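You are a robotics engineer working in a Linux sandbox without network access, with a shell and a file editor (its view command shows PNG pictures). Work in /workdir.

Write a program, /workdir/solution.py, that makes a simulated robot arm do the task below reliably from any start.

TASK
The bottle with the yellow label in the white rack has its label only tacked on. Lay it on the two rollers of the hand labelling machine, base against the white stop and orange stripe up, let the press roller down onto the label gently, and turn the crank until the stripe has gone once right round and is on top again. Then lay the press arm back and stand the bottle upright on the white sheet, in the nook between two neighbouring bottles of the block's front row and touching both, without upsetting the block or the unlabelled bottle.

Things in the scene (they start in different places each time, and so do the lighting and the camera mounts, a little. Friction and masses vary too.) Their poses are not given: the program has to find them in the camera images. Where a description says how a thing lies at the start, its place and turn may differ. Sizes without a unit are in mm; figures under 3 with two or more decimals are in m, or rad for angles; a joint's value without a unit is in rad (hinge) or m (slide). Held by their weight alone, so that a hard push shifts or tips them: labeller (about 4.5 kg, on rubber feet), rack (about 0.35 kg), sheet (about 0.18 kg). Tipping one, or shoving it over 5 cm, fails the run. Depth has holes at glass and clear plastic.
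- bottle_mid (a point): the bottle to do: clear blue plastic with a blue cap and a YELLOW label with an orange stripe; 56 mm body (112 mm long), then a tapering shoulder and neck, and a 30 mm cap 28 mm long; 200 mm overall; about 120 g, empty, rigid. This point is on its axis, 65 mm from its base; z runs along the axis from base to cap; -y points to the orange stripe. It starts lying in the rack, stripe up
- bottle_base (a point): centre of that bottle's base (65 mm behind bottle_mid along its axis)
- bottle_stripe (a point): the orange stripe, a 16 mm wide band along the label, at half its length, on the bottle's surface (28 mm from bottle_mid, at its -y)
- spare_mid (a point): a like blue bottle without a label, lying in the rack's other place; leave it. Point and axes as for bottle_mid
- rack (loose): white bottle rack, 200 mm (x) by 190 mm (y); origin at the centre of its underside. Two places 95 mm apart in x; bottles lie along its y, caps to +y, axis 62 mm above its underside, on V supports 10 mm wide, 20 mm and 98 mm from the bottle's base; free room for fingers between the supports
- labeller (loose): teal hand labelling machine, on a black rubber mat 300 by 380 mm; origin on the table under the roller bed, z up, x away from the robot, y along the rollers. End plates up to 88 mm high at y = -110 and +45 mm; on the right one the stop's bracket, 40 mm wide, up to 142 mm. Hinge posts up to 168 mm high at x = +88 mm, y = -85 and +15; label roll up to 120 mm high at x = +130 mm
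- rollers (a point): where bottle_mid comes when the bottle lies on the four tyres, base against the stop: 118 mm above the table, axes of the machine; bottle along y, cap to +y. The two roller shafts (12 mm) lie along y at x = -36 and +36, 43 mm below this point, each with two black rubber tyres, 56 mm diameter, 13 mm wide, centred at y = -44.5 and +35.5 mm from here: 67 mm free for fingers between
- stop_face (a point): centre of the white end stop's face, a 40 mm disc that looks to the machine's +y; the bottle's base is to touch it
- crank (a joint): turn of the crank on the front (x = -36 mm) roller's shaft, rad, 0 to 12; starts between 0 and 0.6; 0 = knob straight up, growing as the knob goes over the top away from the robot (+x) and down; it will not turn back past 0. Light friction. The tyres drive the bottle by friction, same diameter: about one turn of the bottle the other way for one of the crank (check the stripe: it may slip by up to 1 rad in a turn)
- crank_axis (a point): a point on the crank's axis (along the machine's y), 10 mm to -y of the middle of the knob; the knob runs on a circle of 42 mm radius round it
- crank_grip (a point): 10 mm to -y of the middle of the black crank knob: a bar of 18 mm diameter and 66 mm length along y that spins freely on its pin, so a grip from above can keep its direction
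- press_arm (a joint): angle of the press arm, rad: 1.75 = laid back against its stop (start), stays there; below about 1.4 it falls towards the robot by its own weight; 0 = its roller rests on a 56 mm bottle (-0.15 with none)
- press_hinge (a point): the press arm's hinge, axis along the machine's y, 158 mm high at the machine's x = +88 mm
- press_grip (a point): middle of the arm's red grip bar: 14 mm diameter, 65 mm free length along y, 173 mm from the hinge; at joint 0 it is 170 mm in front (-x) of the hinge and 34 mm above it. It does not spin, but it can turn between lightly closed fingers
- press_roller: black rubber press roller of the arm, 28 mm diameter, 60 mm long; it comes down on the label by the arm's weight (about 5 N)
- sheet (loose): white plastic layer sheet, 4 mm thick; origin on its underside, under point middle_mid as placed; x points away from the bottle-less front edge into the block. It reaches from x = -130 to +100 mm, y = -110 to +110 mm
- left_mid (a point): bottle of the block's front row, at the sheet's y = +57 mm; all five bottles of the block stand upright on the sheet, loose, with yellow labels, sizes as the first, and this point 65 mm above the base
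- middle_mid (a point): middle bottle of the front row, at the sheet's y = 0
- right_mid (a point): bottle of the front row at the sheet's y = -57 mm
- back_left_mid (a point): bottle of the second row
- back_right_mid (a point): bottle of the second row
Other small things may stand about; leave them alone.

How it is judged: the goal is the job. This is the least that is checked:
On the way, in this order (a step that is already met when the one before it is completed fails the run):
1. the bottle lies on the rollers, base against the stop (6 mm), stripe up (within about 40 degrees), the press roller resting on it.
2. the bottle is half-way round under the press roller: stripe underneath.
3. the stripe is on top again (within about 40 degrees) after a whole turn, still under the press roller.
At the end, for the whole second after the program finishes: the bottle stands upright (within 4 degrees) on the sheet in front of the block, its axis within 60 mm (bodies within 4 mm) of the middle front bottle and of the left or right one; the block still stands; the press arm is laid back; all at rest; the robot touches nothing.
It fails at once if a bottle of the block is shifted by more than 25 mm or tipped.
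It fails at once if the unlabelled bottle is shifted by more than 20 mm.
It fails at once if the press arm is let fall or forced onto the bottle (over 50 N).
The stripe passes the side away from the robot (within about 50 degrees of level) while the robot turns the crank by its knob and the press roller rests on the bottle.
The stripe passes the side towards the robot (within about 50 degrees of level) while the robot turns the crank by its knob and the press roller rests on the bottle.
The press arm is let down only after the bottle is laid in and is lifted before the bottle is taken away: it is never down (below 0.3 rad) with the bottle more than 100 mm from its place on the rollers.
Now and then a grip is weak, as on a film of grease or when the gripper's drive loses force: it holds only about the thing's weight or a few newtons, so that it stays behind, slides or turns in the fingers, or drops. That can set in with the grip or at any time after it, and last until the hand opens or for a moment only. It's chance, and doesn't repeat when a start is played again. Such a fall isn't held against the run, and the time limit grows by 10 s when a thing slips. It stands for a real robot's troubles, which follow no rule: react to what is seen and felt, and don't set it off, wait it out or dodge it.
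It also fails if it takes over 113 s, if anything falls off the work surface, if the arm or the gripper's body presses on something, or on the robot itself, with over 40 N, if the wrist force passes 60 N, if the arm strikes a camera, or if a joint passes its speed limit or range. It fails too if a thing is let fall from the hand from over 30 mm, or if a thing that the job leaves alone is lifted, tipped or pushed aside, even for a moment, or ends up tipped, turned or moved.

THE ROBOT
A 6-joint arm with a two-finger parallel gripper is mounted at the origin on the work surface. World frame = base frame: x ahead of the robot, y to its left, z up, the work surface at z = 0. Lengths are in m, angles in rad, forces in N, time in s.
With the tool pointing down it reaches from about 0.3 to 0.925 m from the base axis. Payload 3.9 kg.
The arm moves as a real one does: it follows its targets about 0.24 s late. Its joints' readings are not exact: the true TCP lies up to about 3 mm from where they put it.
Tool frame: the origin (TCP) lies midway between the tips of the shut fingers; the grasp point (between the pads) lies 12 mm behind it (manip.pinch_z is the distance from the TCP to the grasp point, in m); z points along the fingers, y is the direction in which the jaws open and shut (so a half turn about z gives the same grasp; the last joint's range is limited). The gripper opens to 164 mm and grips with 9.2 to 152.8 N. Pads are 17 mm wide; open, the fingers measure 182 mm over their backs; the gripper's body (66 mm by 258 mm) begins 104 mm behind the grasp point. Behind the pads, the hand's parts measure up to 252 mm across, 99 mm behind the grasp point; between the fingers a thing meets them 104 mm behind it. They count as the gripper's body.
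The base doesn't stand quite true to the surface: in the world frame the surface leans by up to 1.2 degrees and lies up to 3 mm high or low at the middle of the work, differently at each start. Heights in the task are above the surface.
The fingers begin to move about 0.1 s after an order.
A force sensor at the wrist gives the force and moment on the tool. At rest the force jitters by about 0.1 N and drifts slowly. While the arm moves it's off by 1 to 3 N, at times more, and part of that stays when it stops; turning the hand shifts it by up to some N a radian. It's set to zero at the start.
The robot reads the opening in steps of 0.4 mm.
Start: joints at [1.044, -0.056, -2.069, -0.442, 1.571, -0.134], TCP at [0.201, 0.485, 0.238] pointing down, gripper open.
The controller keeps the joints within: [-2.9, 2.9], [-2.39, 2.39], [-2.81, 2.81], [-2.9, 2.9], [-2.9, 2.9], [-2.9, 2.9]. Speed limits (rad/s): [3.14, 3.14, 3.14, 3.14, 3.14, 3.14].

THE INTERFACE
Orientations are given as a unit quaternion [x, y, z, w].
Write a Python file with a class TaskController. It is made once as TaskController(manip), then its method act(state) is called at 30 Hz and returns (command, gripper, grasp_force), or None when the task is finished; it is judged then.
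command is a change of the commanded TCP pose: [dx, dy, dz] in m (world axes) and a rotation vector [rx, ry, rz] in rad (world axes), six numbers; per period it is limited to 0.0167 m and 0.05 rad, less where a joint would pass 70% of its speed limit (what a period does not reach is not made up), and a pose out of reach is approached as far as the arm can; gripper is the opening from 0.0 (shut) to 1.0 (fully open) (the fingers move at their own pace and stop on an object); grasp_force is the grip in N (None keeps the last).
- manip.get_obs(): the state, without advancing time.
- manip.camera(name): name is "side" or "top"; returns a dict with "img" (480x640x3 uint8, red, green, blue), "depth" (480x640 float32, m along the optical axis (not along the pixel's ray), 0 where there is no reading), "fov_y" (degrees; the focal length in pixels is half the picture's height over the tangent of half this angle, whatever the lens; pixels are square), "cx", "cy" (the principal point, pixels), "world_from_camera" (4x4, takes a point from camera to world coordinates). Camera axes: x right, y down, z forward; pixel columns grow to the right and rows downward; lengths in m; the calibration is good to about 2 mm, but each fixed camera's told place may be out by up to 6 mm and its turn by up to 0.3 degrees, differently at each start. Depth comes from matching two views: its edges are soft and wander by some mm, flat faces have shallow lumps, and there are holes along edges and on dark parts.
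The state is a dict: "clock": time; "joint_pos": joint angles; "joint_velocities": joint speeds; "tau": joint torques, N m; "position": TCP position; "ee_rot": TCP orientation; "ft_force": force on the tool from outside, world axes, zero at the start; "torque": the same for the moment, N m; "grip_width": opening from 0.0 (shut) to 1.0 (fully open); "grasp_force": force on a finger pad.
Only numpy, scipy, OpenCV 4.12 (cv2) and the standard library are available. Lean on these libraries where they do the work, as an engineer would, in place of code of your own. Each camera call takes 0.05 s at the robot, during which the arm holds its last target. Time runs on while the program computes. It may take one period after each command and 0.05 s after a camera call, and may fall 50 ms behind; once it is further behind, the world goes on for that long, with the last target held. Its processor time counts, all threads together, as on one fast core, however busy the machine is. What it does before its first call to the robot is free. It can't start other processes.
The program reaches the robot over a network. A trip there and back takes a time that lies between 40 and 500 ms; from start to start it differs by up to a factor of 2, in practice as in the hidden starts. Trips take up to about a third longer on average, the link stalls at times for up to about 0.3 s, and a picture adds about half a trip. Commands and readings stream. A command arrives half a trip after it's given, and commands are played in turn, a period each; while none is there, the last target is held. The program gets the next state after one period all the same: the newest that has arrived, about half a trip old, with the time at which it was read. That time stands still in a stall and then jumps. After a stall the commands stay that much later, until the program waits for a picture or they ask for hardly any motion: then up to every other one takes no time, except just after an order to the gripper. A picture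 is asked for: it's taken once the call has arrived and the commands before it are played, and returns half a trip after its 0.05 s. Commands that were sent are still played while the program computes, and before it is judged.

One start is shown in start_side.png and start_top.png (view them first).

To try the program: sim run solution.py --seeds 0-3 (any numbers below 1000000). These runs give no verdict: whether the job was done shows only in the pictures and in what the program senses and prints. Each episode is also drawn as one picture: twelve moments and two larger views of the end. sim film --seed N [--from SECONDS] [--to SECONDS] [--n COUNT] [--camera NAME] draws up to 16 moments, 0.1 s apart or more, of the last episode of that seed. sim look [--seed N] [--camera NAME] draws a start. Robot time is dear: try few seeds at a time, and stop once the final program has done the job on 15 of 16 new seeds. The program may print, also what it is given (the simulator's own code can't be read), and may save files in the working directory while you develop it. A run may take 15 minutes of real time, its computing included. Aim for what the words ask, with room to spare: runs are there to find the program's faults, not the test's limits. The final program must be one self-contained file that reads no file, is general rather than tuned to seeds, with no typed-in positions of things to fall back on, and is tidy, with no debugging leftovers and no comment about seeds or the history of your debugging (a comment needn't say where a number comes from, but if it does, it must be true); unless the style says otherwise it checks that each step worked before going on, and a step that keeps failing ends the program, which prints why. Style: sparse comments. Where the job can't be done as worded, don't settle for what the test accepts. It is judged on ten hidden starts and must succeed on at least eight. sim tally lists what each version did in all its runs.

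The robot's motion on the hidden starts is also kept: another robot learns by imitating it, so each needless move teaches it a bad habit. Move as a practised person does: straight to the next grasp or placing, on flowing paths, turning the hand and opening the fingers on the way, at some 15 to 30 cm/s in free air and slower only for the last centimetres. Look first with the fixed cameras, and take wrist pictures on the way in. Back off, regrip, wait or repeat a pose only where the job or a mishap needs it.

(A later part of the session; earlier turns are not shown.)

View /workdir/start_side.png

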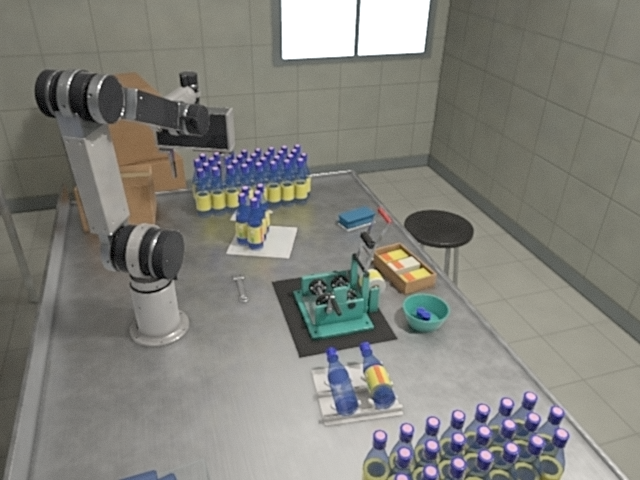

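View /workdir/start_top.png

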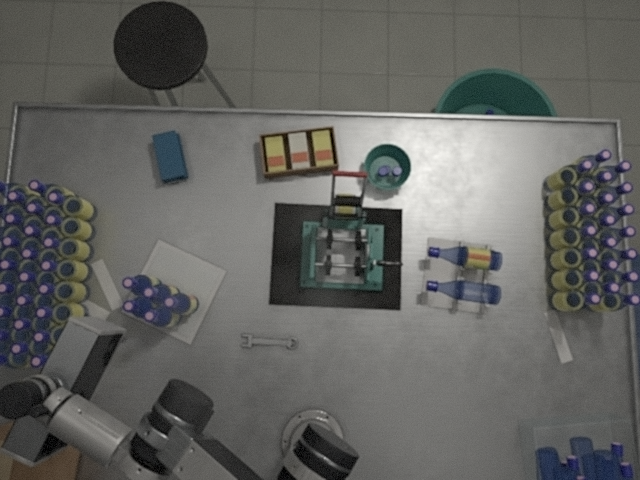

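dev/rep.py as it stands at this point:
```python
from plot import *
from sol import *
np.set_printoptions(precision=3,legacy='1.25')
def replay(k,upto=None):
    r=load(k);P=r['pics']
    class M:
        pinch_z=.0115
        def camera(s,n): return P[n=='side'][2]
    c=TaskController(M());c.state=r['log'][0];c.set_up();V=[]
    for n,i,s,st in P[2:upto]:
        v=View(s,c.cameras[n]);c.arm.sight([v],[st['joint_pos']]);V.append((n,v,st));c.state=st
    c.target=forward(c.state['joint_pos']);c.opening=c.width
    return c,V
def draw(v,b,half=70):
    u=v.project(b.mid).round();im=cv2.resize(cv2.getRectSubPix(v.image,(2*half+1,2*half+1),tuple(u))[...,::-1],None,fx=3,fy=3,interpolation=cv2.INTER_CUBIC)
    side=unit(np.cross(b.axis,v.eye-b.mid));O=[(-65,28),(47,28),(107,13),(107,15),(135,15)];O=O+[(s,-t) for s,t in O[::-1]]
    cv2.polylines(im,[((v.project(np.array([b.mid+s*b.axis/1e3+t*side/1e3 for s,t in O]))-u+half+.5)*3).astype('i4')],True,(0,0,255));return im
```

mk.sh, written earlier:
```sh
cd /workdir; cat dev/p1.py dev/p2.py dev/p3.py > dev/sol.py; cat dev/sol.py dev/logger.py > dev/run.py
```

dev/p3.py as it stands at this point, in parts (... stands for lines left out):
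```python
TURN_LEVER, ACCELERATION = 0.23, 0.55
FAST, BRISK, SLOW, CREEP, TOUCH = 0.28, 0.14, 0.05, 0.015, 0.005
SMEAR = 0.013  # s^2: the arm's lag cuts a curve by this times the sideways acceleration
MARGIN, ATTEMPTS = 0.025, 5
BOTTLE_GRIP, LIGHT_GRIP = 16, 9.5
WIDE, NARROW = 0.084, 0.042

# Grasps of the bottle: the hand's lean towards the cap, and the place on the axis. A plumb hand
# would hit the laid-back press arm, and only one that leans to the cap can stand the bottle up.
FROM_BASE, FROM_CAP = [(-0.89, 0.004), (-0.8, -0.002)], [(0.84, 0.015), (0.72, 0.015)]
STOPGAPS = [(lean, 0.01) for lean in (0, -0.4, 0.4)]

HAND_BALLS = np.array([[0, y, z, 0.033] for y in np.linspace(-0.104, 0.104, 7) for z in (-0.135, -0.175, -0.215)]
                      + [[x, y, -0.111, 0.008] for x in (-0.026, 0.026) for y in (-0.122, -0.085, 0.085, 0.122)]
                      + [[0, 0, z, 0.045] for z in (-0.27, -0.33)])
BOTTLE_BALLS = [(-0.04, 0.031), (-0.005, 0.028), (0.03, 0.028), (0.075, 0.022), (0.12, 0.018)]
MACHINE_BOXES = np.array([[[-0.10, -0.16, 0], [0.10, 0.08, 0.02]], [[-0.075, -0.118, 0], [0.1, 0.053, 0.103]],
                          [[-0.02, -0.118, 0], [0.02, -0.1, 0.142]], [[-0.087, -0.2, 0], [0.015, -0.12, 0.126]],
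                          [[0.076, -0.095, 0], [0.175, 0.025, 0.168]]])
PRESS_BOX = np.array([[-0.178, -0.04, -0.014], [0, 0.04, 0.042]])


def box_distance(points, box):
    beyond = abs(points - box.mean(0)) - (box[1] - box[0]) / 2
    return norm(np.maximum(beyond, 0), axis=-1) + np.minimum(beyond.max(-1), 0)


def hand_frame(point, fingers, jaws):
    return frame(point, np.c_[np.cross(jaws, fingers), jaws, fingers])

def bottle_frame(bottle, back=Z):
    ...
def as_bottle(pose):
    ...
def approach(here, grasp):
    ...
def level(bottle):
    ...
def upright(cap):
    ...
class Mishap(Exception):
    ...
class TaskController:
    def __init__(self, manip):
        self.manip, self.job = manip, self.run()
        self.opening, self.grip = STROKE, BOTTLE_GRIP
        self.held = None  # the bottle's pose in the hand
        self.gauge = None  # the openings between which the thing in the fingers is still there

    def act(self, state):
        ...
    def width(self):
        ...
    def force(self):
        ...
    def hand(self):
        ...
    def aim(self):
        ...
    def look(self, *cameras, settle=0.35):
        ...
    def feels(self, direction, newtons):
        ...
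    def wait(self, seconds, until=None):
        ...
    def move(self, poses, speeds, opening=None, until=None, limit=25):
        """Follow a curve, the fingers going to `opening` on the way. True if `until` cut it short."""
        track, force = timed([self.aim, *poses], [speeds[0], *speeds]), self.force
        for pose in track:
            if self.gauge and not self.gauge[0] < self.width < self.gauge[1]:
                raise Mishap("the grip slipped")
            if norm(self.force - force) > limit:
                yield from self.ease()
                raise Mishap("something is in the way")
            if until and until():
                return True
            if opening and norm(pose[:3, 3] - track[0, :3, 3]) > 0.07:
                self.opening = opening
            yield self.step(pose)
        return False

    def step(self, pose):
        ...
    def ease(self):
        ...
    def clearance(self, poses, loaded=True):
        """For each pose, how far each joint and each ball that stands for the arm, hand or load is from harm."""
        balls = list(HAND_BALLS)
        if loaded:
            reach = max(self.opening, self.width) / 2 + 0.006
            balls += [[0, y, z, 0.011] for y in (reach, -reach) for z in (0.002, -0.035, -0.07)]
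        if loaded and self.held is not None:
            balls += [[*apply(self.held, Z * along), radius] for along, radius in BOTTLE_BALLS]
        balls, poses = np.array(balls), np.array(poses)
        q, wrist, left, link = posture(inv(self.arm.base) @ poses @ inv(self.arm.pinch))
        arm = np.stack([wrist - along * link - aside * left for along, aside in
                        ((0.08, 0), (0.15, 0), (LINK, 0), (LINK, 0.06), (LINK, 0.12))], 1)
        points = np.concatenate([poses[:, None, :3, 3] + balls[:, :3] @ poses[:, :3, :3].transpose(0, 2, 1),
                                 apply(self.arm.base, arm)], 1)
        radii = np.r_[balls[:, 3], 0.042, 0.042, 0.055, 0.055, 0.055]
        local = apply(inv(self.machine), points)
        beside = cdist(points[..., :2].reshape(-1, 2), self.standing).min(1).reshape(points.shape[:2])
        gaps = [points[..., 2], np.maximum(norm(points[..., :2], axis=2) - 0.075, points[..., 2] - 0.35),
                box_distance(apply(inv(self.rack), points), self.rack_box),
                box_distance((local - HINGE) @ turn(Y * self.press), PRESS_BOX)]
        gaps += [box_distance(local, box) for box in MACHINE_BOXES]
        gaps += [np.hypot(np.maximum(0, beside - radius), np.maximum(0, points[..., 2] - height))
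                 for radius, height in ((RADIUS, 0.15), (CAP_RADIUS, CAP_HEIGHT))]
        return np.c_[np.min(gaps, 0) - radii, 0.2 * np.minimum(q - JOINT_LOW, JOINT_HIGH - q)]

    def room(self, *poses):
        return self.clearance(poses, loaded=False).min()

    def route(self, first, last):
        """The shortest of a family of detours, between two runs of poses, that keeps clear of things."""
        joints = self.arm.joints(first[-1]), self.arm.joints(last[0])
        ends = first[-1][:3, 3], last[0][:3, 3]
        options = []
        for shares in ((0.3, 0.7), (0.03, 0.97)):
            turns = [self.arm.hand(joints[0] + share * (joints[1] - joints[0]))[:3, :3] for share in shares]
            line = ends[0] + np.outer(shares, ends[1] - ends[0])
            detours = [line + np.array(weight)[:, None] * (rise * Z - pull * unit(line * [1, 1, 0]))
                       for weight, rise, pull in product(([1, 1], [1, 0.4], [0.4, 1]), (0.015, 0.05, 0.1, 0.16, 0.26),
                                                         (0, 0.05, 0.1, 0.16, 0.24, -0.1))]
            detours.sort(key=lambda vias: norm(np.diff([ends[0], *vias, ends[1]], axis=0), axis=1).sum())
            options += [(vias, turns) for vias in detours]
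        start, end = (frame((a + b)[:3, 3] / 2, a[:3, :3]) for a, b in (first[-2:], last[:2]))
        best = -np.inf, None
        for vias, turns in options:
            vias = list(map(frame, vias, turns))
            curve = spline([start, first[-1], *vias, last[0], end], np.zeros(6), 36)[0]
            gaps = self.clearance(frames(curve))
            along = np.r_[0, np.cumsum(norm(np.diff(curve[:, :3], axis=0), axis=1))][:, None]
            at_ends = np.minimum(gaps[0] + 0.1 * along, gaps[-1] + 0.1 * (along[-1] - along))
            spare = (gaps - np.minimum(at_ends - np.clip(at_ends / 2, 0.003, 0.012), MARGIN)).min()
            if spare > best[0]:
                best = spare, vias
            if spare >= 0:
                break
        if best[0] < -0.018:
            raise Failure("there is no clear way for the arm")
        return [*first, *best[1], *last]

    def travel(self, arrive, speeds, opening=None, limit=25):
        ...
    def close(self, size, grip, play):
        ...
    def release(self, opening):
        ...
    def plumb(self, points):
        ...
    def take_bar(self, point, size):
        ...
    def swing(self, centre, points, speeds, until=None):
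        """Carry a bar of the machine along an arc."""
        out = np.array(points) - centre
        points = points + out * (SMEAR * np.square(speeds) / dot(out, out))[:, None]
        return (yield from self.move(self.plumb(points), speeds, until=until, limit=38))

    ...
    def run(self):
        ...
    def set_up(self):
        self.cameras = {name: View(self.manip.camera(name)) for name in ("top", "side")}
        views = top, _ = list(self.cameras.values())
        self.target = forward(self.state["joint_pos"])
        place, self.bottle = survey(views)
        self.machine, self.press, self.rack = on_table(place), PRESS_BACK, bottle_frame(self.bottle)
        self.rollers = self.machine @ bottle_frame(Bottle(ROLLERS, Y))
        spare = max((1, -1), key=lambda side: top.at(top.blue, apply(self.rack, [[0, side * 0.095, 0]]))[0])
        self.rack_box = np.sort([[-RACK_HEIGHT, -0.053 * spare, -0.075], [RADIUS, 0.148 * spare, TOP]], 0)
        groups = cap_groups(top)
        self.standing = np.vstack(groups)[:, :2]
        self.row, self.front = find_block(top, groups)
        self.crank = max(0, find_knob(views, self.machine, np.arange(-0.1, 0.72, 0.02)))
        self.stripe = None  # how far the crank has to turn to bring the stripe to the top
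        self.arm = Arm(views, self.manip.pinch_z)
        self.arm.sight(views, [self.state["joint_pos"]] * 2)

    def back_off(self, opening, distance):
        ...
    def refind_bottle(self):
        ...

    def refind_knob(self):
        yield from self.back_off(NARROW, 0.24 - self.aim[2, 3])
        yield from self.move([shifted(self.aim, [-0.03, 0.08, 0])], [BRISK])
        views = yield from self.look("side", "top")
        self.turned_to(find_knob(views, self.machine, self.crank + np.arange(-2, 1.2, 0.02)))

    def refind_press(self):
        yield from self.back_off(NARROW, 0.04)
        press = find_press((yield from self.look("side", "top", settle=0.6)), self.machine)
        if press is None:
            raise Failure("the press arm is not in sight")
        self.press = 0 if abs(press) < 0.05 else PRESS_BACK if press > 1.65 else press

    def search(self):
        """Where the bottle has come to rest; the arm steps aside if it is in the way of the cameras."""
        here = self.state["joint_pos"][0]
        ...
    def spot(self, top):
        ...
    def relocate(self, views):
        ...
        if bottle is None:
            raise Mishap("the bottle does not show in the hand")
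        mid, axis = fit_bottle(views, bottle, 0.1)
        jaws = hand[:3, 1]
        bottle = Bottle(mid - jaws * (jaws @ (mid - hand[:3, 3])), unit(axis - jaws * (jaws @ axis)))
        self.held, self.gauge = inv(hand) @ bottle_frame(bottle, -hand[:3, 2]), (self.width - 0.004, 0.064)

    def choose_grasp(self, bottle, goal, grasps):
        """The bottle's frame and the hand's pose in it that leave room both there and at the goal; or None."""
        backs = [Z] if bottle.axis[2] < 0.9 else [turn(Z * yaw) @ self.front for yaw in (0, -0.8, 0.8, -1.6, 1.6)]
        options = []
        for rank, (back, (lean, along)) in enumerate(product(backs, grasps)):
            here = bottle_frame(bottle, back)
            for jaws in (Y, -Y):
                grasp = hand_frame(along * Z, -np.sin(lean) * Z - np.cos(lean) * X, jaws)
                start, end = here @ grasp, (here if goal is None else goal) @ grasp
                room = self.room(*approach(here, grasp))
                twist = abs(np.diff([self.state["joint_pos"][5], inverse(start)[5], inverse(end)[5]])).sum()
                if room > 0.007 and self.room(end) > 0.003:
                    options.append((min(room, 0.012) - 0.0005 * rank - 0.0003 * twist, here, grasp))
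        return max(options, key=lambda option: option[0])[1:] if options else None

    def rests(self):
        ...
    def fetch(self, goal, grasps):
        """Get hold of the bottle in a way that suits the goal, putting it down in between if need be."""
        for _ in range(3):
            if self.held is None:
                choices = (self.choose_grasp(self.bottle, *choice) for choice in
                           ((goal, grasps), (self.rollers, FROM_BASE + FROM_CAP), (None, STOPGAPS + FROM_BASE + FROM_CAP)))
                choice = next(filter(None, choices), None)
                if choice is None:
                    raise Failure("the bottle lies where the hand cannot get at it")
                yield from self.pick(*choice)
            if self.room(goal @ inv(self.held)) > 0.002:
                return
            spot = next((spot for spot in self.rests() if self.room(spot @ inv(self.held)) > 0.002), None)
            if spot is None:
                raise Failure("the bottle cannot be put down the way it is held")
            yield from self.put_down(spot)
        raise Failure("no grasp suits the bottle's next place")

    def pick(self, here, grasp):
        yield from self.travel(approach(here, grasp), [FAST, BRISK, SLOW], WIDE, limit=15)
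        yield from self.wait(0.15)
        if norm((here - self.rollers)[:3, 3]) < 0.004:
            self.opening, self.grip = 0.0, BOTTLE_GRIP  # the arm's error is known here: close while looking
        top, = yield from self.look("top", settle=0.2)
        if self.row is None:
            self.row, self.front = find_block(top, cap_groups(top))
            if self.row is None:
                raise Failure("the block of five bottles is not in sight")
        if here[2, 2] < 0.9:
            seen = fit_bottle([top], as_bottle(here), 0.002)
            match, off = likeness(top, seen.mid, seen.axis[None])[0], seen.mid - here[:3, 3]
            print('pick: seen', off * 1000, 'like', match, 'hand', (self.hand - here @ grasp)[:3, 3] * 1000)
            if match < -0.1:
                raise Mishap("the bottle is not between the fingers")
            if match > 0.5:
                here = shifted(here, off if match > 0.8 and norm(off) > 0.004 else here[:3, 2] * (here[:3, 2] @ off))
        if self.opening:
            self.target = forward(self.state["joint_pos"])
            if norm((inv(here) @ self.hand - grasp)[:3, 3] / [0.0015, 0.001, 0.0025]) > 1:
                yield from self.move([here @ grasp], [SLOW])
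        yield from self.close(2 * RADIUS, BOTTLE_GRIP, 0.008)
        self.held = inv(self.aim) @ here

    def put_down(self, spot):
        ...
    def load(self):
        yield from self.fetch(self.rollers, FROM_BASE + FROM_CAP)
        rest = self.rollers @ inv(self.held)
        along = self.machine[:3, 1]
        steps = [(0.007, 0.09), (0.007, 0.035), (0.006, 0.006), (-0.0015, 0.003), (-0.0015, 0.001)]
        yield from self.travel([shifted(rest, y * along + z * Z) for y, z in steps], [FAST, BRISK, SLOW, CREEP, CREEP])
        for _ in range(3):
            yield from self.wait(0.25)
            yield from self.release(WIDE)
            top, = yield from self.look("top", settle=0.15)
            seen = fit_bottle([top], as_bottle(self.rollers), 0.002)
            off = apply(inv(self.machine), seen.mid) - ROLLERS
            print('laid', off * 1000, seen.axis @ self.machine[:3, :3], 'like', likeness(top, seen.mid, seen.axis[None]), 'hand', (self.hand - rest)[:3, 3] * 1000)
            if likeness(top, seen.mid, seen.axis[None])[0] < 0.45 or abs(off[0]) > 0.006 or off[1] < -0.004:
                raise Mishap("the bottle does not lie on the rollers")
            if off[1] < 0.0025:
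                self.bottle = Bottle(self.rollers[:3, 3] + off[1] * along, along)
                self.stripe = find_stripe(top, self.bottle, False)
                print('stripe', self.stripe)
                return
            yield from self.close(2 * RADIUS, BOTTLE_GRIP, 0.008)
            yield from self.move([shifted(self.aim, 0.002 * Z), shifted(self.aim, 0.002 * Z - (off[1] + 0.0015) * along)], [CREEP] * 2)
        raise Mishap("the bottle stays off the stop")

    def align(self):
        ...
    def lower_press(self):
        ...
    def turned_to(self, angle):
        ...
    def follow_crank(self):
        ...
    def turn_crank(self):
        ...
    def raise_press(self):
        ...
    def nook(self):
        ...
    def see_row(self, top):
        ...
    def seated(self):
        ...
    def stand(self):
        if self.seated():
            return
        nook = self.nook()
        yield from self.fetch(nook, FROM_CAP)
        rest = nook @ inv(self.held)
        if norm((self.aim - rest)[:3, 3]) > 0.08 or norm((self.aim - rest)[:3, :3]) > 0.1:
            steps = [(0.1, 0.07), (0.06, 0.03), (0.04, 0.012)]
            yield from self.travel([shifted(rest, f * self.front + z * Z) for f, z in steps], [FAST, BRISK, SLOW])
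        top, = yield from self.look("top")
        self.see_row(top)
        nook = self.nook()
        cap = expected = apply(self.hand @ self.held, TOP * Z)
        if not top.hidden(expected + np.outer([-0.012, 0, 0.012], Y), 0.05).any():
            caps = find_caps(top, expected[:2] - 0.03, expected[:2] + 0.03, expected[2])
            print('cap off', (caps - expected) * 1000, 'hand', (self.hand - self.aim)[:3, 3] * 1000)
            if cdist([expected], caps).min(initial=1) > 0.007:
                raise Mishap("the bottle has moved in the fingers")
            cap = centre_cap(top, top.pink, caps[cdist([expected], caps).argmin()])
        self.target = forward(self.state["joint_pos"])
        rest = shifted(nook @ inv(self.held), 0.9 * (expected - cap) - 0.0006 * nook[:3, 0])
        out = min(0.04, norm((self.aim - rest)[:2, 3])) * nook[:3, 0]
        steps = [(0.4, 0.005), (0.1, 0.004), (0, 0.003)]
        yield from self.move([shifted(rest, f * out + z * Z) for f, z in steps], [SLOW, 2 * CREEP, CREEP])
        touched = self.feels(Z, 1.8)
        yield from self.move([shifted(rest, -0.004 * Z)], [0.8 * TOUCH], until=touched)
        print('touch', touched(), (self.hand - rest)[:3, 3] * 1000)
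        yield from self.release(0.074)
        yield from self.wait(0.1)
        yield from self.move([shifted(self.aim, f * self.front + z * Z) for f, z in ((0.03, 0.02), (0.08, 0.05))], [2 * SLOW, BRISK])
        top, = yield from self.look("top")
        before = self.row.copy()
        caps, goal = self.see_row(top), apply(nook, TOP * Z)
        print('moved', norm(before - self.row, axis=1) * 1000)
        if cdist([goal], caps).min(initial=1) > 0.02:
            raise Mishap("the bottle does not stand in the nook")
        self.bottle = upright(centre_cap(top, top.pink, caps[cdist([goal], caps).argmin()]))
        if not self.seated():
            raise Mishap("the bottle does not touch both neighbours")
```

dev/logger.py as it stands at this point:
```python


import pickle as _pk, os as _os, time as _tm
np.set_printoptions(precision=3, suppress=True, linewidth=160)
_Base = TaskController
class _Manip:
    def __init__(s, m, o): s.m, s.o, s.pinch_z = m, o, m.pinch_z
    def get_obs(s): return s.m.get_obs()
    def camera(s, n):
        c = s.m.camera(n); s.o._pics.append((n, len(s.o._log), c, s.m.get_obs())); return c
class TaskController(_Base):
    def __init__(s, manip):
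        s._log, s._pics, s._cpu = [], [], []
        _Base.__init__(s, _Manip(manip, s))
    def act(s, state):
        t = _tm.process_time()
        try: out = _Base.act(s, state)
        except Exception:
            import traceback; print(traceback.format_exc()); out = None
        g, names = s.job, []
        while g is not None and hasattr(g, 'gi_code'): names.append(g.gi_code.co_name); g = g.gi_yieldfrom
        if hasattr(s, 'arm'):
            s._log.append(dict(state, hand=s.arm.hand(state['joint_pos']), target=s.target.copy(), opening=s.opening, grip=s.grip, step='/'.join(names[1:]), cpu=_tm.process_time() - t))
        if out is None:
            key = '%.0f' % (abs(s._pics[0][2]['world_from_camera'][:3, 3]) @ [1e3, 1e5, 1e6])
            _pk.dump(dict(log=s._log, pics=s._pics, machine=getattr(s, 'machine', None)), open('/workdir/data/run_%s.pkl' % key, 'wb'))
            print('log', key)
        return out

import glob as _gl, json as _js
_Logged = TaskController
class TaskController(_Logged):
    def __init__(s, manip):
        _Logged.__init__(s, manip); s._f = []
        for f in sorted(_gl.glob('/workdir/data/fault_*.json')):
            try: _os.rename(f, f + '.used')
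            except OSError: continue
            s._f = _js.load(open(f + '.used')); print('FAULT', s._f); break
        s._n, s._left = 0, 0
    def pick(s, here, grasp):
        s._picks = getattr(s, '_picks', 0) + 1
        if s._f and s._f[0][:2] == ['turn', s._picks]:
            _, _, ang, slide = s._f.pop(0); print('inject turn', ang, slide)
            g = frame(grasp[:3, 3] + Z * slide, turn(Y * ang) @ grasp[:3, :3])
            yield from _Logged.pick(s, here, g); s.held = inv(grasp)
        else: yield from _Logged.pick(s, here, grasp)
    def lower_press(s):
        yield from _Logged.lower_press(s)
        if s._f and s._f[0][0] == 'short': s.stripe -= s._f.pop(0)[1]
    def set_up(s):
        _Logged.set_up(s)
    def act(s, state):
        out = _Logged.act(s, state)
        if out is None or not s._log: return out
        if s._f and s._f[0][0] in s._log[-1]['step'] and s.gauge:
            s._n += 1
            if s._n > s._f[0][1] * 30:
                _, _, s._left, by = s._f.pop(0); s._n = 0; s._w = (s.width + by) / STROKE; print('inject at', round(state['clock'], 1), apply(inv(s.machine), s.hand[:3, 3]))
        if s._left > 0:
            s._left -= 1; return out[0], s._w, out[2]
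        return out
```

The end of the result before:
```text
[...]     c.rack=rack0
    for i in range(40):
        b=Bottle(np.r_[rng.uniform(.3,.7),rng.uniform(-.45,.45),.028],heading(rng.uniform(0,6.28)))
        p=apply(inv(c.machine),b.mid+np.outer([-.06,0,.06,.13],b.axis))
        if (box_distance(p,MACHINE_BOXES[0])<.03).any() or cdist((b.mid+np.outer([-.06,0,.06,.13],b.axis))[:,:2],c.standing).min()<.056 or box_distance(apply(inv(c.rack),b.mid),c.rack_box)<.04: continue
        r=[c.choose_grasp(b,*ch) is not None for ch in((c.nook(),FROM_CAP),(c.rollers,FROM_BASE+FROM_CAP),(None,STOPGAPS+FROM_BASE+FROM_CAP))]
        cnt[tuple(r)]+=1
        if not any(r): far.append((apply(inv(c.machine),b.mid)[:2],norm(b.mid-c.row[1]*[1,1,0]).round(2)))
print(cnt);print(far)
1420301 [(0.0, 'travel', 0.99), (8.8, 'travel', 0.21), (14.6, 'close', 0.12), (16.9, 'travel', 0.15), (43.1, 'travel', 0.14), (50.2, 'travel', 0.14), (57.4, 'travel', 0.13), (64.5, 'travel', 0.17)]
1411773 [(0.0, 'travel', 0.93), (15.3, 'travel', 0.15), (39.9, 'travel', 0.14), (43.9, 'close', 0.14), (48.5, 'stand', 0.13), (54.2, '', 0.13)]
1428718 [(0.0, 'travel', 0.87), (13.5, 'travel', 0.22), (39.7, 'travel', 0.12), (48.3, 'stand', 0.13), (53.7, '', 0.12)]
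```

```bash
cd /workdir; cat > dev/t18.py <<'E'
from rep import *
import time
c,V=replay('1420301',3)
here,grasp=c.choose_grasp(c.bottle,c.rollers,FROM_BASE+FROM_CAP);print(grasp)
c.held=inv(grasp);aim=here@grasp;c.opening=0;c.state=dict(c.state,grip_width=.056/.164)
rest=c.rollers@grasp;along=c.machine[:3,1]
arrive=[shifted(rest,y*along+z*Z) for y,z in [(0.007,0.09),(0.007,0.035),(.006,.006)]]
out=0.07*Z+0.012*here[:3,2];first=[aim,shifted(aim,out/2),shifted(aim,out)];last=arrive
t=time.time();P=c.route(first,last);print(time.time()-t)
M=inv(c.machine)
def show(P):
    cv=spline(P,np.zeros(len(P)),200)[0];p=apply(M,cv[:,:3]);print('len',norm(np.diff(p,axis=0),axis=1).sum(),'min x',p[:,0].min(),'max z',p[:,2].max())
show(P);print(apply(M,np.array(P)[:,:3,3]))
joints=c.arm.joints(first[-1]),c.arm.joints(last[0]);ends=first[-1][:3,3],last[0][:3,3]
start,end=(frame((a+b)[:3,3]/2,a[:3,:3]) for a,b in (first[-2:],last[:2]))
res=[]
for shares in((.3,.7),(.45,.85),(.5,1.),(.4,.95),(.03,.97)):
  turns=[c.arm.hand(joints[0]+s*(joints[1]-joints[0]))[:3,:3] for s in shares];line=ends[0]+np.outer(shares,ends[1]-ends[0])
  for weight,rise,pull in product(([1,1],[1,.4],[.4,1]),(.015,.05,.1,.16,.26),(0,.05,.1,.16,.24,-.1)):
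    vias=list(map(frame,line+np.array(weight)[:,None]*(rise*Z-pull*unit(line*[1,1,0])),turns))
    curve=spline([start,first[-1],*vias,last[0],end],np.zeros(6),36)[0];gaps=c.clearance(frames(curve))
    al=np.r_[0,np.cumsum(norm(np.diff(curve[:,:3],axis=0),axis=1))][:,None]
    at=np.minimum(gaps[0]+.1*al,gaps[-1]+.1*(al[-1]-al));sp=gaps-np.minimum(at-np.clip(at/2,.003,.012),MARGIN)
    res.append((round(al[-1,0],3),round(sp.min(),4),shares,weight,rise,pull,np.unravel_index(sp.argmin(),sp.shape)))
res.sort(key=lambda r:r[0])
for r in [r for r in res if r[1]>-.006][:25]: print(r)
E
OPENBLAS_NUM_THREADS=1 python3 dev/t18.py
```

```text
[[ 0.745 -0.    -0.667  0.   ]
 [ 0.    -1.    -0.     0.   ]
 [-0.667 -0.    -0.745  0.015]
 [ 0.     0.     0.     1.   ]]
0.31003522872924805
len 0.8752247180313897 min x -0.18553868197667583 max z 0.39300979773238054
[[ 0.026 -0.406  0.062]
 [ 0.024 -0.401  0.097]
 [ 0.021 -0.396  0.132]
 [-0.075 -0.246  0.259]
 [-0.232 -0.103  0.445]
 [-0.    -0.013  0.208]
 [-0.    -0.013  0.153]
 [ 0.    -0.014  0.124]]
(0.469, -0.0049, (0.45, 0.85), [0.4, 1], 0.015, 0.1, (14, 0))
(0.471, -0.0039, (0.5, 1.0), [1, 0.4], 0.015, 0.1, (21, 25))
(0.482, -0.0045, (0.45, 0.85), [1, 1], 0.015, 0.1, (27, 25))
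(0.484, -0.0024, (0.4, 0.95), [0.4, 1], 0.015, 0.1, (15, 0))
(0.485, -0.0032, (0.45, 0.85), [0.4, 1], 0.05, 0.1, (28, 25))
(0.485, -0.0013, (0.5, 1.0), [1, 0.4], 0.05, 0.1, (21, 25))
(0.491, -0.0051, (0.5, 1.0), [1, 1], 0.05, 0.05, (14, 0))
(0.492, 0.003, (0.03, 0.97), [0.4, 1], 0.015, 0.1, (0, 37))
(0.498, -0.0004, (0.4, 0.95), [1, 1], 0.015, 0.1, (12, 49))
(0.502, -0.0032, (0.45, 0.85), [1, 1], 0.05, 0.1, (28, 25))
(0.502, 0.0009, (0.4, 0.95), [0.4, 1], 0.05, 0.1, (15, 0))
(0.506, -0.0056, (0.3, 0.7), [0.4, 1], 0.015, 0.16, (29, 25))
(0.509, 0.003, (0.5, 1.0), [1, 1], 0.015, 0.1, (0, 37))
(0.511, 0.003, (0.03, 0.97), [0.4, 1], 0.05, 0.1, (0, 37))
(0.516, 0.0026, (0.5, 1.0), [1, 0.4], 0.1, 0.1, (21, 25))
(0.518, -0.0049, (0.3, 0.7), [0.4, 1], 0.05, 0.16, (29, 25))
(0.52, 0.003, (0.4, 0.95), [1, 1], 0.05, 0.1, (0, 37))
(0.522, -0.0021, (0.45, 0.85), [0.4, 1], 0.1, 0.1, (28, 25))
(0.525, 0.0028, (0.45, 0.85), [0.4, 1], 0.015, 0.16, (29, 25))
(0.531, 0.003, (0.5, 1.0), [1, 1], 0.05, 0.1, (0, 37))
(0.536, 0.003, (0.4, 0.95), [1, 1], 0.1, 0.05, (0, 37))
(0.539, 0.003, (0.45, 0.85), [0.4, 1], 0.05, 0.16, (0, 37))
(0.539, 0.003, (0.4, 0.95), [0.4, 1], 0.015, 0.16, (0, 37))
(0.541, 0.003, (0.4, 0.95), [0.4, 1], 0.1, 0.1, (0, 37))
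(0.547, -0.0037, (0.3, 0.7), [0.4, 1], 0.1, 0.16, (29, 25))
```

```bash
cd /workdir; cat > dev/t19.py <<'E'
from rep import *
for k in sys.argv[1:]:
    r=load(k);M=inv(r['machine']);L=r['log'];print(k)
    i=next(i for i,l in enumerate(L) if l['step'].startswith('load/look'))
    for l in L[i-32:i+8:2]:
        print('  %.2f'%l['clock'],((M@l['hand'])[:3,3]*1e3).round(1),(M[:3,:3]@l['ft_force']).round(1),l['torque'].round(2),'w %.1f'%(l['grip_width']*164),l['step'])
    for up in(3,4,5):
        c,V=replay(k,up);print('   after pic',up-1,V[-1][0],'hand by this fit',(M@c.arm.hand(L[i]['joint_pos']))[:3,3]*1e3,'dq',c.arm.x[6:]*1e3)
    c,V=replay(k,5)
    for n,v,st in V[1:]:
        if n=='top': s=fit_bottle([v],as_bottle(c.rollers),.002);print('   laid',(apply(M,s.mid)-ROLLERS)*1e3)
E
OPENBLAS_NUM_THREADS=1 python3 dev/t19.py 1420301 1424571 1428718
```

```text
1420301
  13.37 [ -3.4 -14.7 184.3] [ 0.3  0.3 -0. ] [ 1.91 -0.28  0.01] w 55.7 load/travel/move
  13.44 [ -0.9 -13.8 177. ] [ 0.5 -0.3  0.6] [ 1.88 -0.28  0.02] w 55.7 load/travel/move
  13.50 [ -0.3 -13.5 169.9] [ 0.5  0.3 -0. ] [ 1.95 -0.25 -0.02] w 55.7 load/travel/move
  13.58 [  0.1 -13.4 159.4] [ 1.1 -1.3 -1. ] [ 1.98 -0.24 -0.02] w 55.7 load/travel/move
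  13.62 [  0.2 -13.5 154.3] [-0.1 -0.1 -0.9] [ 1.99 -0.24 -0.03] w 55.7 load/travel/move
  13.72 [  0.3 -13.6 144.2] [ 0.3 -0.3 -0.9] [ 2.01 -0.23 -0.02] w 55.7 load/travel/move
  13.75 [  0.3 -13.7 140.9] [ 0.5  0.4 -1.3] [ 1.99 -0.23 -0.05] w 55.7 load/travel/move
  13.83 [  0.3 -14.1 134. ] [ 1.2 -0.3 -1.8] [ 2.02 -0.23 -0.04] w 55.7 load/travel/move
  13.91 [  0.2 -15.2 129.2] [ 0.8  0.1 -0.9] [ 2.03 -0.24 -0.05] w 55.7 load/travel/move
  13.97 [  0.1 -16.5 126. ] [-0.2 -0.1 -1.2] [ 2.   -0.23 -0.04] w 55.7 load/wait
  14.03 [  0.3 -16.6 124. ] [-2.8 13.3  3.7] [ 3.32  0.21 -0.8 ] w 55.7 load/wait
  14.10 [  0.5 -17.  122.4] [-2.5 16.1  4.4] [ 3.74  0.21 -0.86] w 55.7 load/wait
  14.18 [  0.6 -17.6 120.9] [-2.3 17.   4.4] [ 3.94  0.15 -0.83] w 55.7 load/wait
  14.22 [  0.6 -17.8 120.3] [-2.5 17.4  6.4] [ 3.64  0.24 -0.86] w 55.7 load/release/wait
  14.30 [  0.9 -18.1 119.8] [-3.2 18.5  9.1] [ 3.28  0.36 -1.  ] w 55.7 load/release/wait
  14.38 [  1.  -18.1 119.6] [-3.7 19.7 10.2] [ 3.33  0.44 -1.15] w 55.7 load/release/wait
  14.44 [  1.2 -18.2 119.5] [-3.7 19.8 10.6] [ 3.28  0.45 -1.14] w 55.7 load/look/wait
  14.51 [  1.2 -18.2 119.4] [-4.1 19.8 11.3] [ 3.18  0.54 -1.25] w 55.7 load/look/wait
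  14.57 [ -1.1 -21.5 119.8] [ 0.4 -0.8  0.2] [ 1.68 -0.2  -0.02] w 58.1 load/close/wait
  15.04 [ -2.1 -23.8 118.7] [ 0.4 -0.  -0.3] [ 1.75 -0.22 -0.04] w 83.9 load/close/wait
   after pic 2 top hand by this fit [  1.18  -18.169 119.511] dq [-0.554 -0.042 -0.33  -0.348 -0.25   0.061]
   after pic 3 top hand by this fit [ -1.119 -20.022 119.728] dq [-0.432 -0.396 -6.844 -0.071  0.311  0.062]
   after pic 4 top hand by this fit [ -1.471 -20.315 120.322] dq [-0.53  -0.693 -8.215 -0.163  0.257  0.125]
   laid [-0.243  3.932 -0.   ]
   laid [-0.564  0.103 -0.   ]
1424571
  11.08 [  0.  -27.3 170.9] [-0.2  0.7 -2.3] [-2.11  0.01 -0.03] w 55.7 load/travel/move
  11.19 [  0.1 -26.1 157. ] [-0.1  0.6 -2.2] [-2.18  0.02 -0.03] w 55.7 load/travel/move
  11.26 [  0.1 -25.8 149.2] [-0.3 -0.1 -2.6] [-2.21  0.02 -0.04] w 55.7 load/travel/move
  11.34 [ -0.  -25.6 141.4] [-0.4 -0.4 -1.9] [-2.2   0.03 -0.03] w 55.7 load/travel/move
  11.38 [  0.  -25.5 138.2] [-0.1 -0.2 -1.4] [-2.17  0.03 -0.04] w 55.7 load/travel/move
  11.47 [  0.1 -25.6 132.6] [-0.9 -0.5 -2.2] [-2.19  0.01 -0.04] w 55.7 load/travel/move
  11.53 [  0.1 -25.7 129.2] [-0.5 -0.3 -1.7] [-2.19  0.02 -0.05] w 55.7 load/travel/move
  11.60 [  0.1 -25.7 125.6] [-0.2 -0.2 -2. ] [-2.16  0.01 -0.04] w 55.7 load/travel/move
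  11.67 [  0.2 -26.1 123.3] [-0.1 -0.4 -2.3] [-2.18  0.01 -0.04] w 55.7 load/travel/move
  11.73 [  0.2 -26.9 121.7] [ 0.  -0.3 -2.1] [-2.15 -0.   -0.06] w 55.7 load/wait
  11.78 [ -0.  -27.6 120.6] [-0.7 -0.7 -1.9] [-2.16  0.01 -0.05] w 55.7 load/wait
  11.87 [ -0.4 -28.5 119.4] [-2.5  4.5  4.6] [0.11 0.45 0.27] w 55.7 load/wait
  11.93 [ -0.2 -28.6 119.2] [-3.7  9.7  7.7] [1.43 0.75 0.63] w 55.7 load/wait
  11.98 [ -0.1 -28.6 119.1] [-4.5 11.4  9. ] [1.97 0.87 0.72] w 55.7 load/release/wait
  12.06 [ -0.  -28.6 119.1] [-5.3 12.6 10.5] [2.45 0.94 0.79] w 55.7 load/release/wait
  12.13 [  0.1 -28.9 119. ] [-4.2  9.8  8. ] [1.45 0.79 0.65] w 55.7 load/release/wait
  12.18 [  0.1 -29.  119. ] [-4.9 10.9  9. ] [1.85 0.85 0.73] w 55.7 load/look/wait
  12.27 [  0.1 -29.  119. ] [-5.  11.4  9.5] [2.03 0.86 0.73] w 55.7 load/look/wait
  12.32 [ -0.4 -30.3 118.2] [-0.4 -1.  -0.7] [-1.99  0.03  0.  ] w 59.7 load/close/wait
  12.73 [ -0.1 -31.7 118.2] [-0.4 -0.3 -0.8] [-1.93  0.01 -0.04] w 83.9 load/close/wait
   after pic 2 top hand by this fit [ -1.236 -33.305 115.22 ] dq [ 0.46  -0.621 -0.13   0.167  0.036  0.027]
   after pic 3 top hand by this fit [ -1.64  -32.892 116.112] dq [ 0.449 -0.847 -1.014  0.478 -0.108 -0.038]
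   after pic 4 top hand by this fit [ -1.725 -32.952 116.698] dq [ 0.375 -0.813 -1.429  0.599 -0.034 -0.007]
   laid [-1.073 -2.327  0.   ]
   laid [-0.222 -2.364  0.   ]
1428718
  12.28 [  3.  -38.5 194. ] [0.4 2.7 1.2] [-1.94  0.17  0.05] w 55.7 load/travel/move
  12.36 [  1.9 -32.3 189.4] [0.7 2.5 0.9] [-1.92  0.17  0.04] w 55.7 load/travel/move
  12.42 [  1.5 -29.1 184.4] [1.  1.1 0.7] [-1.94  0.17  0.03] w 55.7 load/travel/move
  12.49 [  1.1 -26.7 176.1] [1.9 1.8 0.5] [-2.    0.17  0.03] w 55.7 load/travel/move
  12.56 [  0.8 -25.5 167.7] [ 0.5  1.9 -0.7] [-2.06  0.17  0.03] w 55.7 load/travel/move
  12.62 [  0.7 -25.  160.2] [ 0.4  1.5 -0.9] [-2.1   0.17  0.02] w 55.7 load/travel/move
  12.68 [  0.5 -24.7 152.1] [ 0.2  1.5 -1.6] [-2.13  0.19  0.02] w 55.7 load/travel/move
  12.75 [  0.4 -24.6 144.9] [ 0.7  1.3 -0.8] [-2.14  0.18  0.02] w 55.7 load/travel/move
  12.81 [  0.3 -24.5 139.4] [ 0.8  1.4 -0.3] [-2.14  0.17  0.03] w 55.7 load/travel/move
  12.89 [  0.3 -24.9 133. ] [ 1.3  1.4 -1.6] [-2.14  0.17  0.03] w 55.7 load/wait
  12.96 [  0.3 -25.8 129.1] [ 1.3  1.3 -1.3] [-2.13  0.17  0.02] w 55.7 load/wait
  13.03 [  0.2 -27.1 126. ] [ 1.4  0.5 -1.7] [-2.13  0.18  0.02] w 55.7 load/wait
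  13.08 [  0.1 -28.3 124.1] [ 0.4  1.1 -0.8] [-2.13  0.17  0.03] w 55.7 load/wait
  13.13 [  0.1 -29.3 122.7] [ 1.   1.2 -1.1] [-2.13  0.18  0.02] w 55.7 load/release/wait
  13.22 [  0.2 -30.  121.1] [0.4 9.5 2.4] [-0.1   0.11  0.07] w 55.7 load/release/wait
  13.29 [  0.3 -30.  120.5] [ 0.6 11.6  3.4] [0.27 0.01 0.06] w 55.7 load/release/wait
  13.36 [  0.3 -30.1 120. ] [ 0.5 12.1  4. ] [0.55 0.03 0.07] w 55.7 load/look/wait
  13.42 [  0.4 -30.1 119.8] [ 0.5 12.   3.8] [ 0.52 -0.01  0.06] w 55.7 load/look/wait
  13.49 [ -0.5 -29.7 120.3] [0.9 0.1 0.4] [-1.93  0.15  0.01] w 57.3 lower_press/lower_press/take_bar/travel/move
  14.03 [ -0.8 -31.  119.4] [0.7 1.7 0.7] [-1.91  0.15  0.02] w 83.9 lower_press/lower_press/take_bar/travel/move
   after pic 2 top hand by this fit [  0.33  -30.106 120.026] dq [-2.453 -0.387  0.012  0.133  0.194  0.269]
   after pic 3 top hand by this fit [ -0.312 -29.028 121.053] dq [-2.956 -1.636 -1.423  0.46   0.29   0.325]
   after pic 4 side hand by this fit [ -0.298 -28.935 121.365] dq [-2.925 -0.895 -0.939  0.416  0.225  0.28 ]
   laid [-0.69  -0.262 -0.   ]
```

```bash
cd /workdir; cp dev/p3.py dev/p3_old.py; python3 - <<'E'
s=open('dev/p3.py').read()
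def rep(a,b,n=1):
    global s
    assert s.count(a)==n,(a,s.count(a)); s=s.replace(a,b)
rep("STOPGAPS = [(lean, 0.01) for lean in (0, -0.4, 0.4)]","STOPGAPS = [(lean, along) for along in (0.01, -0.02) for lean in (0, -0.4, 0.4)]")
rep("""PRESS_BOX = np.array([[-0.178, -0.04, -0.014], [0, 0.04, 0.042]])
""","""PRESS_BOX = np.array([[-0.178, -0.04, -0.014], [0, 0.04, 0.042]])
# In the labelled bottle's frame, for a spare bottle at +y: the supports, and the spare's body and neck.
RACK_BOXES = np.array([[[-0.062, -0.04, -0.05], [-0.008, 0.135, -0.04]], [[-0.062, -0.04, 0.028], [-0.008, 0.135, 0.038]],
                       [[-0.062, 0.067, -0.065], [0.028, 0.123, 0.06]], [[-0.02, 0.075, 0.06], [0.02, 0.115, 0.135]]])
""")
rep("""        self.gauge = None  # the openings between which the thing in the fingers is still there
""","""        self.gauge = None  # the openings between which the thing in the fingers is still there
        self.blocked = []  # grasps on the way to which the fingers met something
""")
rep("""        track, force = timed([self.aim, *poses], [speeds[0], *speeds]), self.force
        for pose in track:""","""        track, limit = timed([self.aim, *poses], [speeds[0], *speeds]), max(limit, norm(self.force) + 10)
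        for pose in track:""")
rep("if norm(self.force - force) > limit:","if norm(self.force) > limit:")
rep("until=until, limit=38","until=until, limit=42")
old=s[s.index("        radii = np.r_[balls[:, 3]"):s.index("    def route(")]
rep(old,'''        radii = np.r_[balls[:, 3], 0.042, 0.042, 0.055, 0.055, 0.055]
        whole_rack = np.array([self.rack_boxes.min((0, 1)), self.rack_boxes.max((0, 1))])
        return np.c_[self.distance(points, [np.array([np.minimum(whole_rack[0], 0), whole_rack[1]])]) - radii, 0.2 * np.minimum(q - JOINT_LOW, JOINT_HIGH - q)]

    def distance(self, points, rack_boxes):
        """From each point to the nearest of the table, the robot's base, the rack, the machine and the standing bottles."""
        local = apply(inv(self.machine), points)
        beside = cdist(points[..., :2].reshape(-1, 2), self.standing).min(1).reshape(points.shape[:-1])
        gaps = [points[..., 2], np.maximum(norm(points[..., :2], axis=-1) - 0.075, points[..., 2] - 0.35),
                box_distance((local - HINGE) @ turn(Y * self.press), PRESS_BOX)]
        gaps += [box_distance(local, box) for box in MACHINE_BOXES]
        gaps += [box_distance(apply(inv(self.rack), points), box) for box in rack_boxes]
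        gaps += [np.hypot(np.maximum(0, beside - radius), np.maximum(0, points[..., 2] - height))
                 for radius, height in ((RADIUS, 0.15), (CAP_RADIUS, CAP_HEIGHT))]
        return np.min(gaps, 0)

    def room(self, *poses):
        return self.clearance(poses, loaded=False).min()

    def finger_room(self, pose):
        return self.distance(apply(pose, FINGERS), self.rack_boxes).min() - 0.006

''')
rep("""        whole_rack = np.array([self.rack_boxes.min((0, 1)), self.rack_boxes.max((0, 1))])
        return np.c_[self.distance(points, [np.array([np.minimum(whole_rack[0], 0), whole_rack[1]])]) - radii, 0.2""","""        return np.c_[self.distance(points, [self.rack_box]) - radii, 0.2""")
rep("BOTTLE_BALLS = [","FINGERS = np.array([[0, y, z] for y in (-0.046, 0.046) for z in (0.005, -0.01, -0.03, -0.05, -0.07)])\nBOTTLE_BALLS = [")
rep("""        groups = cap_groups(top)
        self.standing""","""        self.rack_boxes = np.sort(RACK_BOXES * [1, spare, 1], 1)
        groups = cap_groups(top)
        self.standing""")
rep("""        for shares in ((0.3, 0.7), (0.03, 0.97)):""","""        for shares, penalty in (((0.3, 0.7), 0), ((0.03, 0.97), 0.06)):""")
rep("""            detours.sort(key=lambda vias: norm(np.diff([ends[0], *vias, ends[1]], axis=0), axis=1).sum())
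            options += [(vias, turns) for vias in detours]
""","""            options += [(penalty + norm(np.diff([ends[0], *vias, ends[1]], axis=0), axis=1).sum(), vias, turns) for vias in detours]
""")
rep("        for vias, turns in options:","        for _, vias, turns in sorted(options, key=lambda option: option[0]):")
rep("""    def refind_press(self):
""","""    def refind_press(self):
        yield from self.wait(0.3)
        if not self.opening and self.width > 0.01:
            raise Failure("the press arm is jammed")
""")
rep("def choose_grasp(self, bottle, goal, grasps):","def choose_grasp(self, bottle, goal, grasps, squeeze=0.0):")
rep("""                room = self.room(*approach(here, grasp))
""","""                room, fingers = self.room(*approach(here, grasp)), self.finger_room(start)
                fingers -= 0.03 * sum(norm(start[:3, 2:] - pose[:3, 2:]) < 0.01 for pose in self.blocked)
""")
rep("""                if room > 0.007 and self.room(end) > 0.003:
                    options.append((min(room, 0.012) - 0.0005""","""                if room > 0.007 and fingers > -squeeze and self.room(end) > 0.003:
                    options.append((min(room, 0.012) + min(fingers, 0.005) - 0.0005""")
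rep("""                choices = (self.choose_grasp(self.bottle, *choice) for choice in
                           ((goal, grasps), (self.rollers, FROM_BASE + FROM_CAP), (None, STOPGAPS + FROM_BASE + FROM_CAP)))
""","""                choices = (self.choose_grasp(self.bottle, *choice) for choice in
                           ((goal, grasps), (self.rollers, FROM_BASE + FROM_CAP), (None, STOPGAPS + FROM_BASE + FROM_CAP, 1)))
""")
rep("""        yield from self.travel(approach(here, grasp), [FAST, BRISK, SLOW], WIDE, limit=15)
        yield from self.wait(0.15)
""","""        poses = approach(here, grasp)
        if self.finger_room(poses[-1]) > 0.004 and not 0.1 < abs(here[2, 2]) < 1:
            yield from self.travel(poses, [FAST, BRISK, SLOW], WIDE, limit=15)
        else:
            yield from self.feel_in(poses)
        yield from self.wait(0.15)
""")
rep("""    def pick(self, here, grasp):
""","""    def feel_in(self, poses):
        \"\"\"Creep the last of the way to a bottle that has fallen among other things.\"\"\"
        yield from self.travel([2 * poses[0] - poses[1], poses[0], poses[1]], [FAST, BRISK, SLOW], SNUG, limit=15)
        yield from self.wait(0.3)
        free = self.force
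        if (yield from self.move(poses[2:], [1.6 * TOUCH], until=lambda: norm(self.force - free) > 4)):
            yield from self.ease()
            if norm((self.aim - poses[2])[:3, 3]) > 0.008:
                self.blocked.append(poses[2])
                raise Mishap("the fingers do not get past the bottle")

    def pick(self, here, grasp):
""")
rep("WIDE, NARROW = 0.084, 0.042","WIDE, SNUG, NARROW = 0.084, 0.074, 0.042")
rep("self.release(0.074)","self.release(SNUG)")
rep("(-0.0015, 0.003), (-0.0015, 0.001)]","(-0.0005, 0.003), (-0.0005, 0.001)]")
open('dev/p3.py','w').write(s)
s=open('dev/logger.py').read()
s=s.replace("['turn', s._picks]","['twist', s._picks]")
open('dev/logger.py','w').write(s)
E
sh dev/mk.sh; OPENBLAS_NUM_THREADS=1 python3 dev/t13.py | tail -22
```

```text
none [ 0.61 -0.37  0.06] 103.97402500795384
nook [0.039, 0.073, 0.027, 0.064] rollers [0.0179, 0.0155, 0.0323, 0.0206]
nook [0.071, 0.074, 0.055, 0.082] rollers [0.0179, 0.0155, 0.0323, 0.0206]
nook [0.075, 0.075, 0.083, 0.083] rollers [0.0179, 0.0155, 0.0323, 0.0206]
nook [0.041, 0.071, 0.028, 0.065] rollers [0.0179, 0.0155, 0.0323, 0.0206]
nook [0.073, 0.074, 0.056, 0.083] rollers [0.0179, 0.0155, 0.0323, 0.0206]
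nook [0.048, 0.074, 0.034, 0.061] rollers [0.0179, 0.0155, 0.0323, 0.0206]
nook [0.072, 0.072, 0.049, 0.049] rollers [0.0179, 0.0155, 0.0323, 0.0206]
none [ 0.61 -0.44  0.06] 110.88900450575491
none [ 0.6  -0.39  0.06] 114.44816240806537
nook [0.074, 0.074, 0.059, 0.061] rollers [0.0179, 0.0155, 0.0323, 0.0206]
nook [0.033, 0.074, 0.021, 0.072] rollers [0.0179, 0.0155, 0.0323, 0.0206]
none [ 0.6  -0.42  0.06] 116.56630553372885
none [ 0.59 -0.46  0.06] 111.87345582431894
nook [0.074, 0.074, 0.06, 0.082] rollers [0.0179, 0.0155, 0.0323, 0.0206]
none [ 0.62 -0.42  0.06] 106.2840092272755
nook [0.042, 0.074, 0.029, 0.082] rollers [0.0179, 0.0155, 0.0323, 0.0206]
nook [0.058, 0.058, 0.036, 0.036] rollers [0.0179, 0.0155, 0.0323, 0.0206]
none [ 0.6  -0.43  0.06] 112.54092517888414
none [ 0.62 -0.42  0.06] 97.91917465372376
Counter({-0.89: 364, (False, False, True): 106, -0.8: 65, (True, True, True): 56, 0.84: 37, (False, False, False): 32, (False, True, True): 27, 0.72: 26, None: 9})
[(array([-0.18, -0.19]), 0.59), (array([ 0.2 , -0.02]), 0.45), (array([-0.17, -0.08]), 0.48), (array([ 0.18, -0.08]), 0.57), (array([-0.21, -0.08]), 0.47), (array([-0.17,  0.37]), 0.15), (array([-0.14,  0.26]), 0.12), (array([-0.21, -0.11]), 0.49), (array([-0.23,  0.23]), 0.13), (array([-0.17, -0.07]), 0.45), (array([-0.12,  0.28]), 0.1), (array([-0.1, -0.3]), 0.67), (array([-0.04,  0.34]), 0.13), (array([-0.17, -0.2 ]), 0.55), (array([-0.19,  0.27]), 0.14), (array([ 0.16, -0.15]), 0.54), (array([ 0.18, -0.18]), 0.61), (array([-0.17, -0.17]), 0.58), (array([ 0.19, -0.13]), 0.57), (array([ 0.08, -0.22]), 0.62), (array([-0.1 ,  0.27]), 0.14), (array([-0.01,  0.21]), 0.17), (array([-0.24,  0.  ]), 0.44), (array([-0.24,  0.35]), 0.18), (array([ 0.17, -0.06]), 0.46), (array([-0.2 , -0.12]), 0.48), (array([0.04, 0.38]), 0.13), (array([-0.19, -0.08]), 0.44), (array([-0.11,  0.19]), 0.17), (array([-0.18, -0.15]), 0.5), (array([0.03, 0.21]), 0.14), (array([-0.18, -0.14]), 0.5)]
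```

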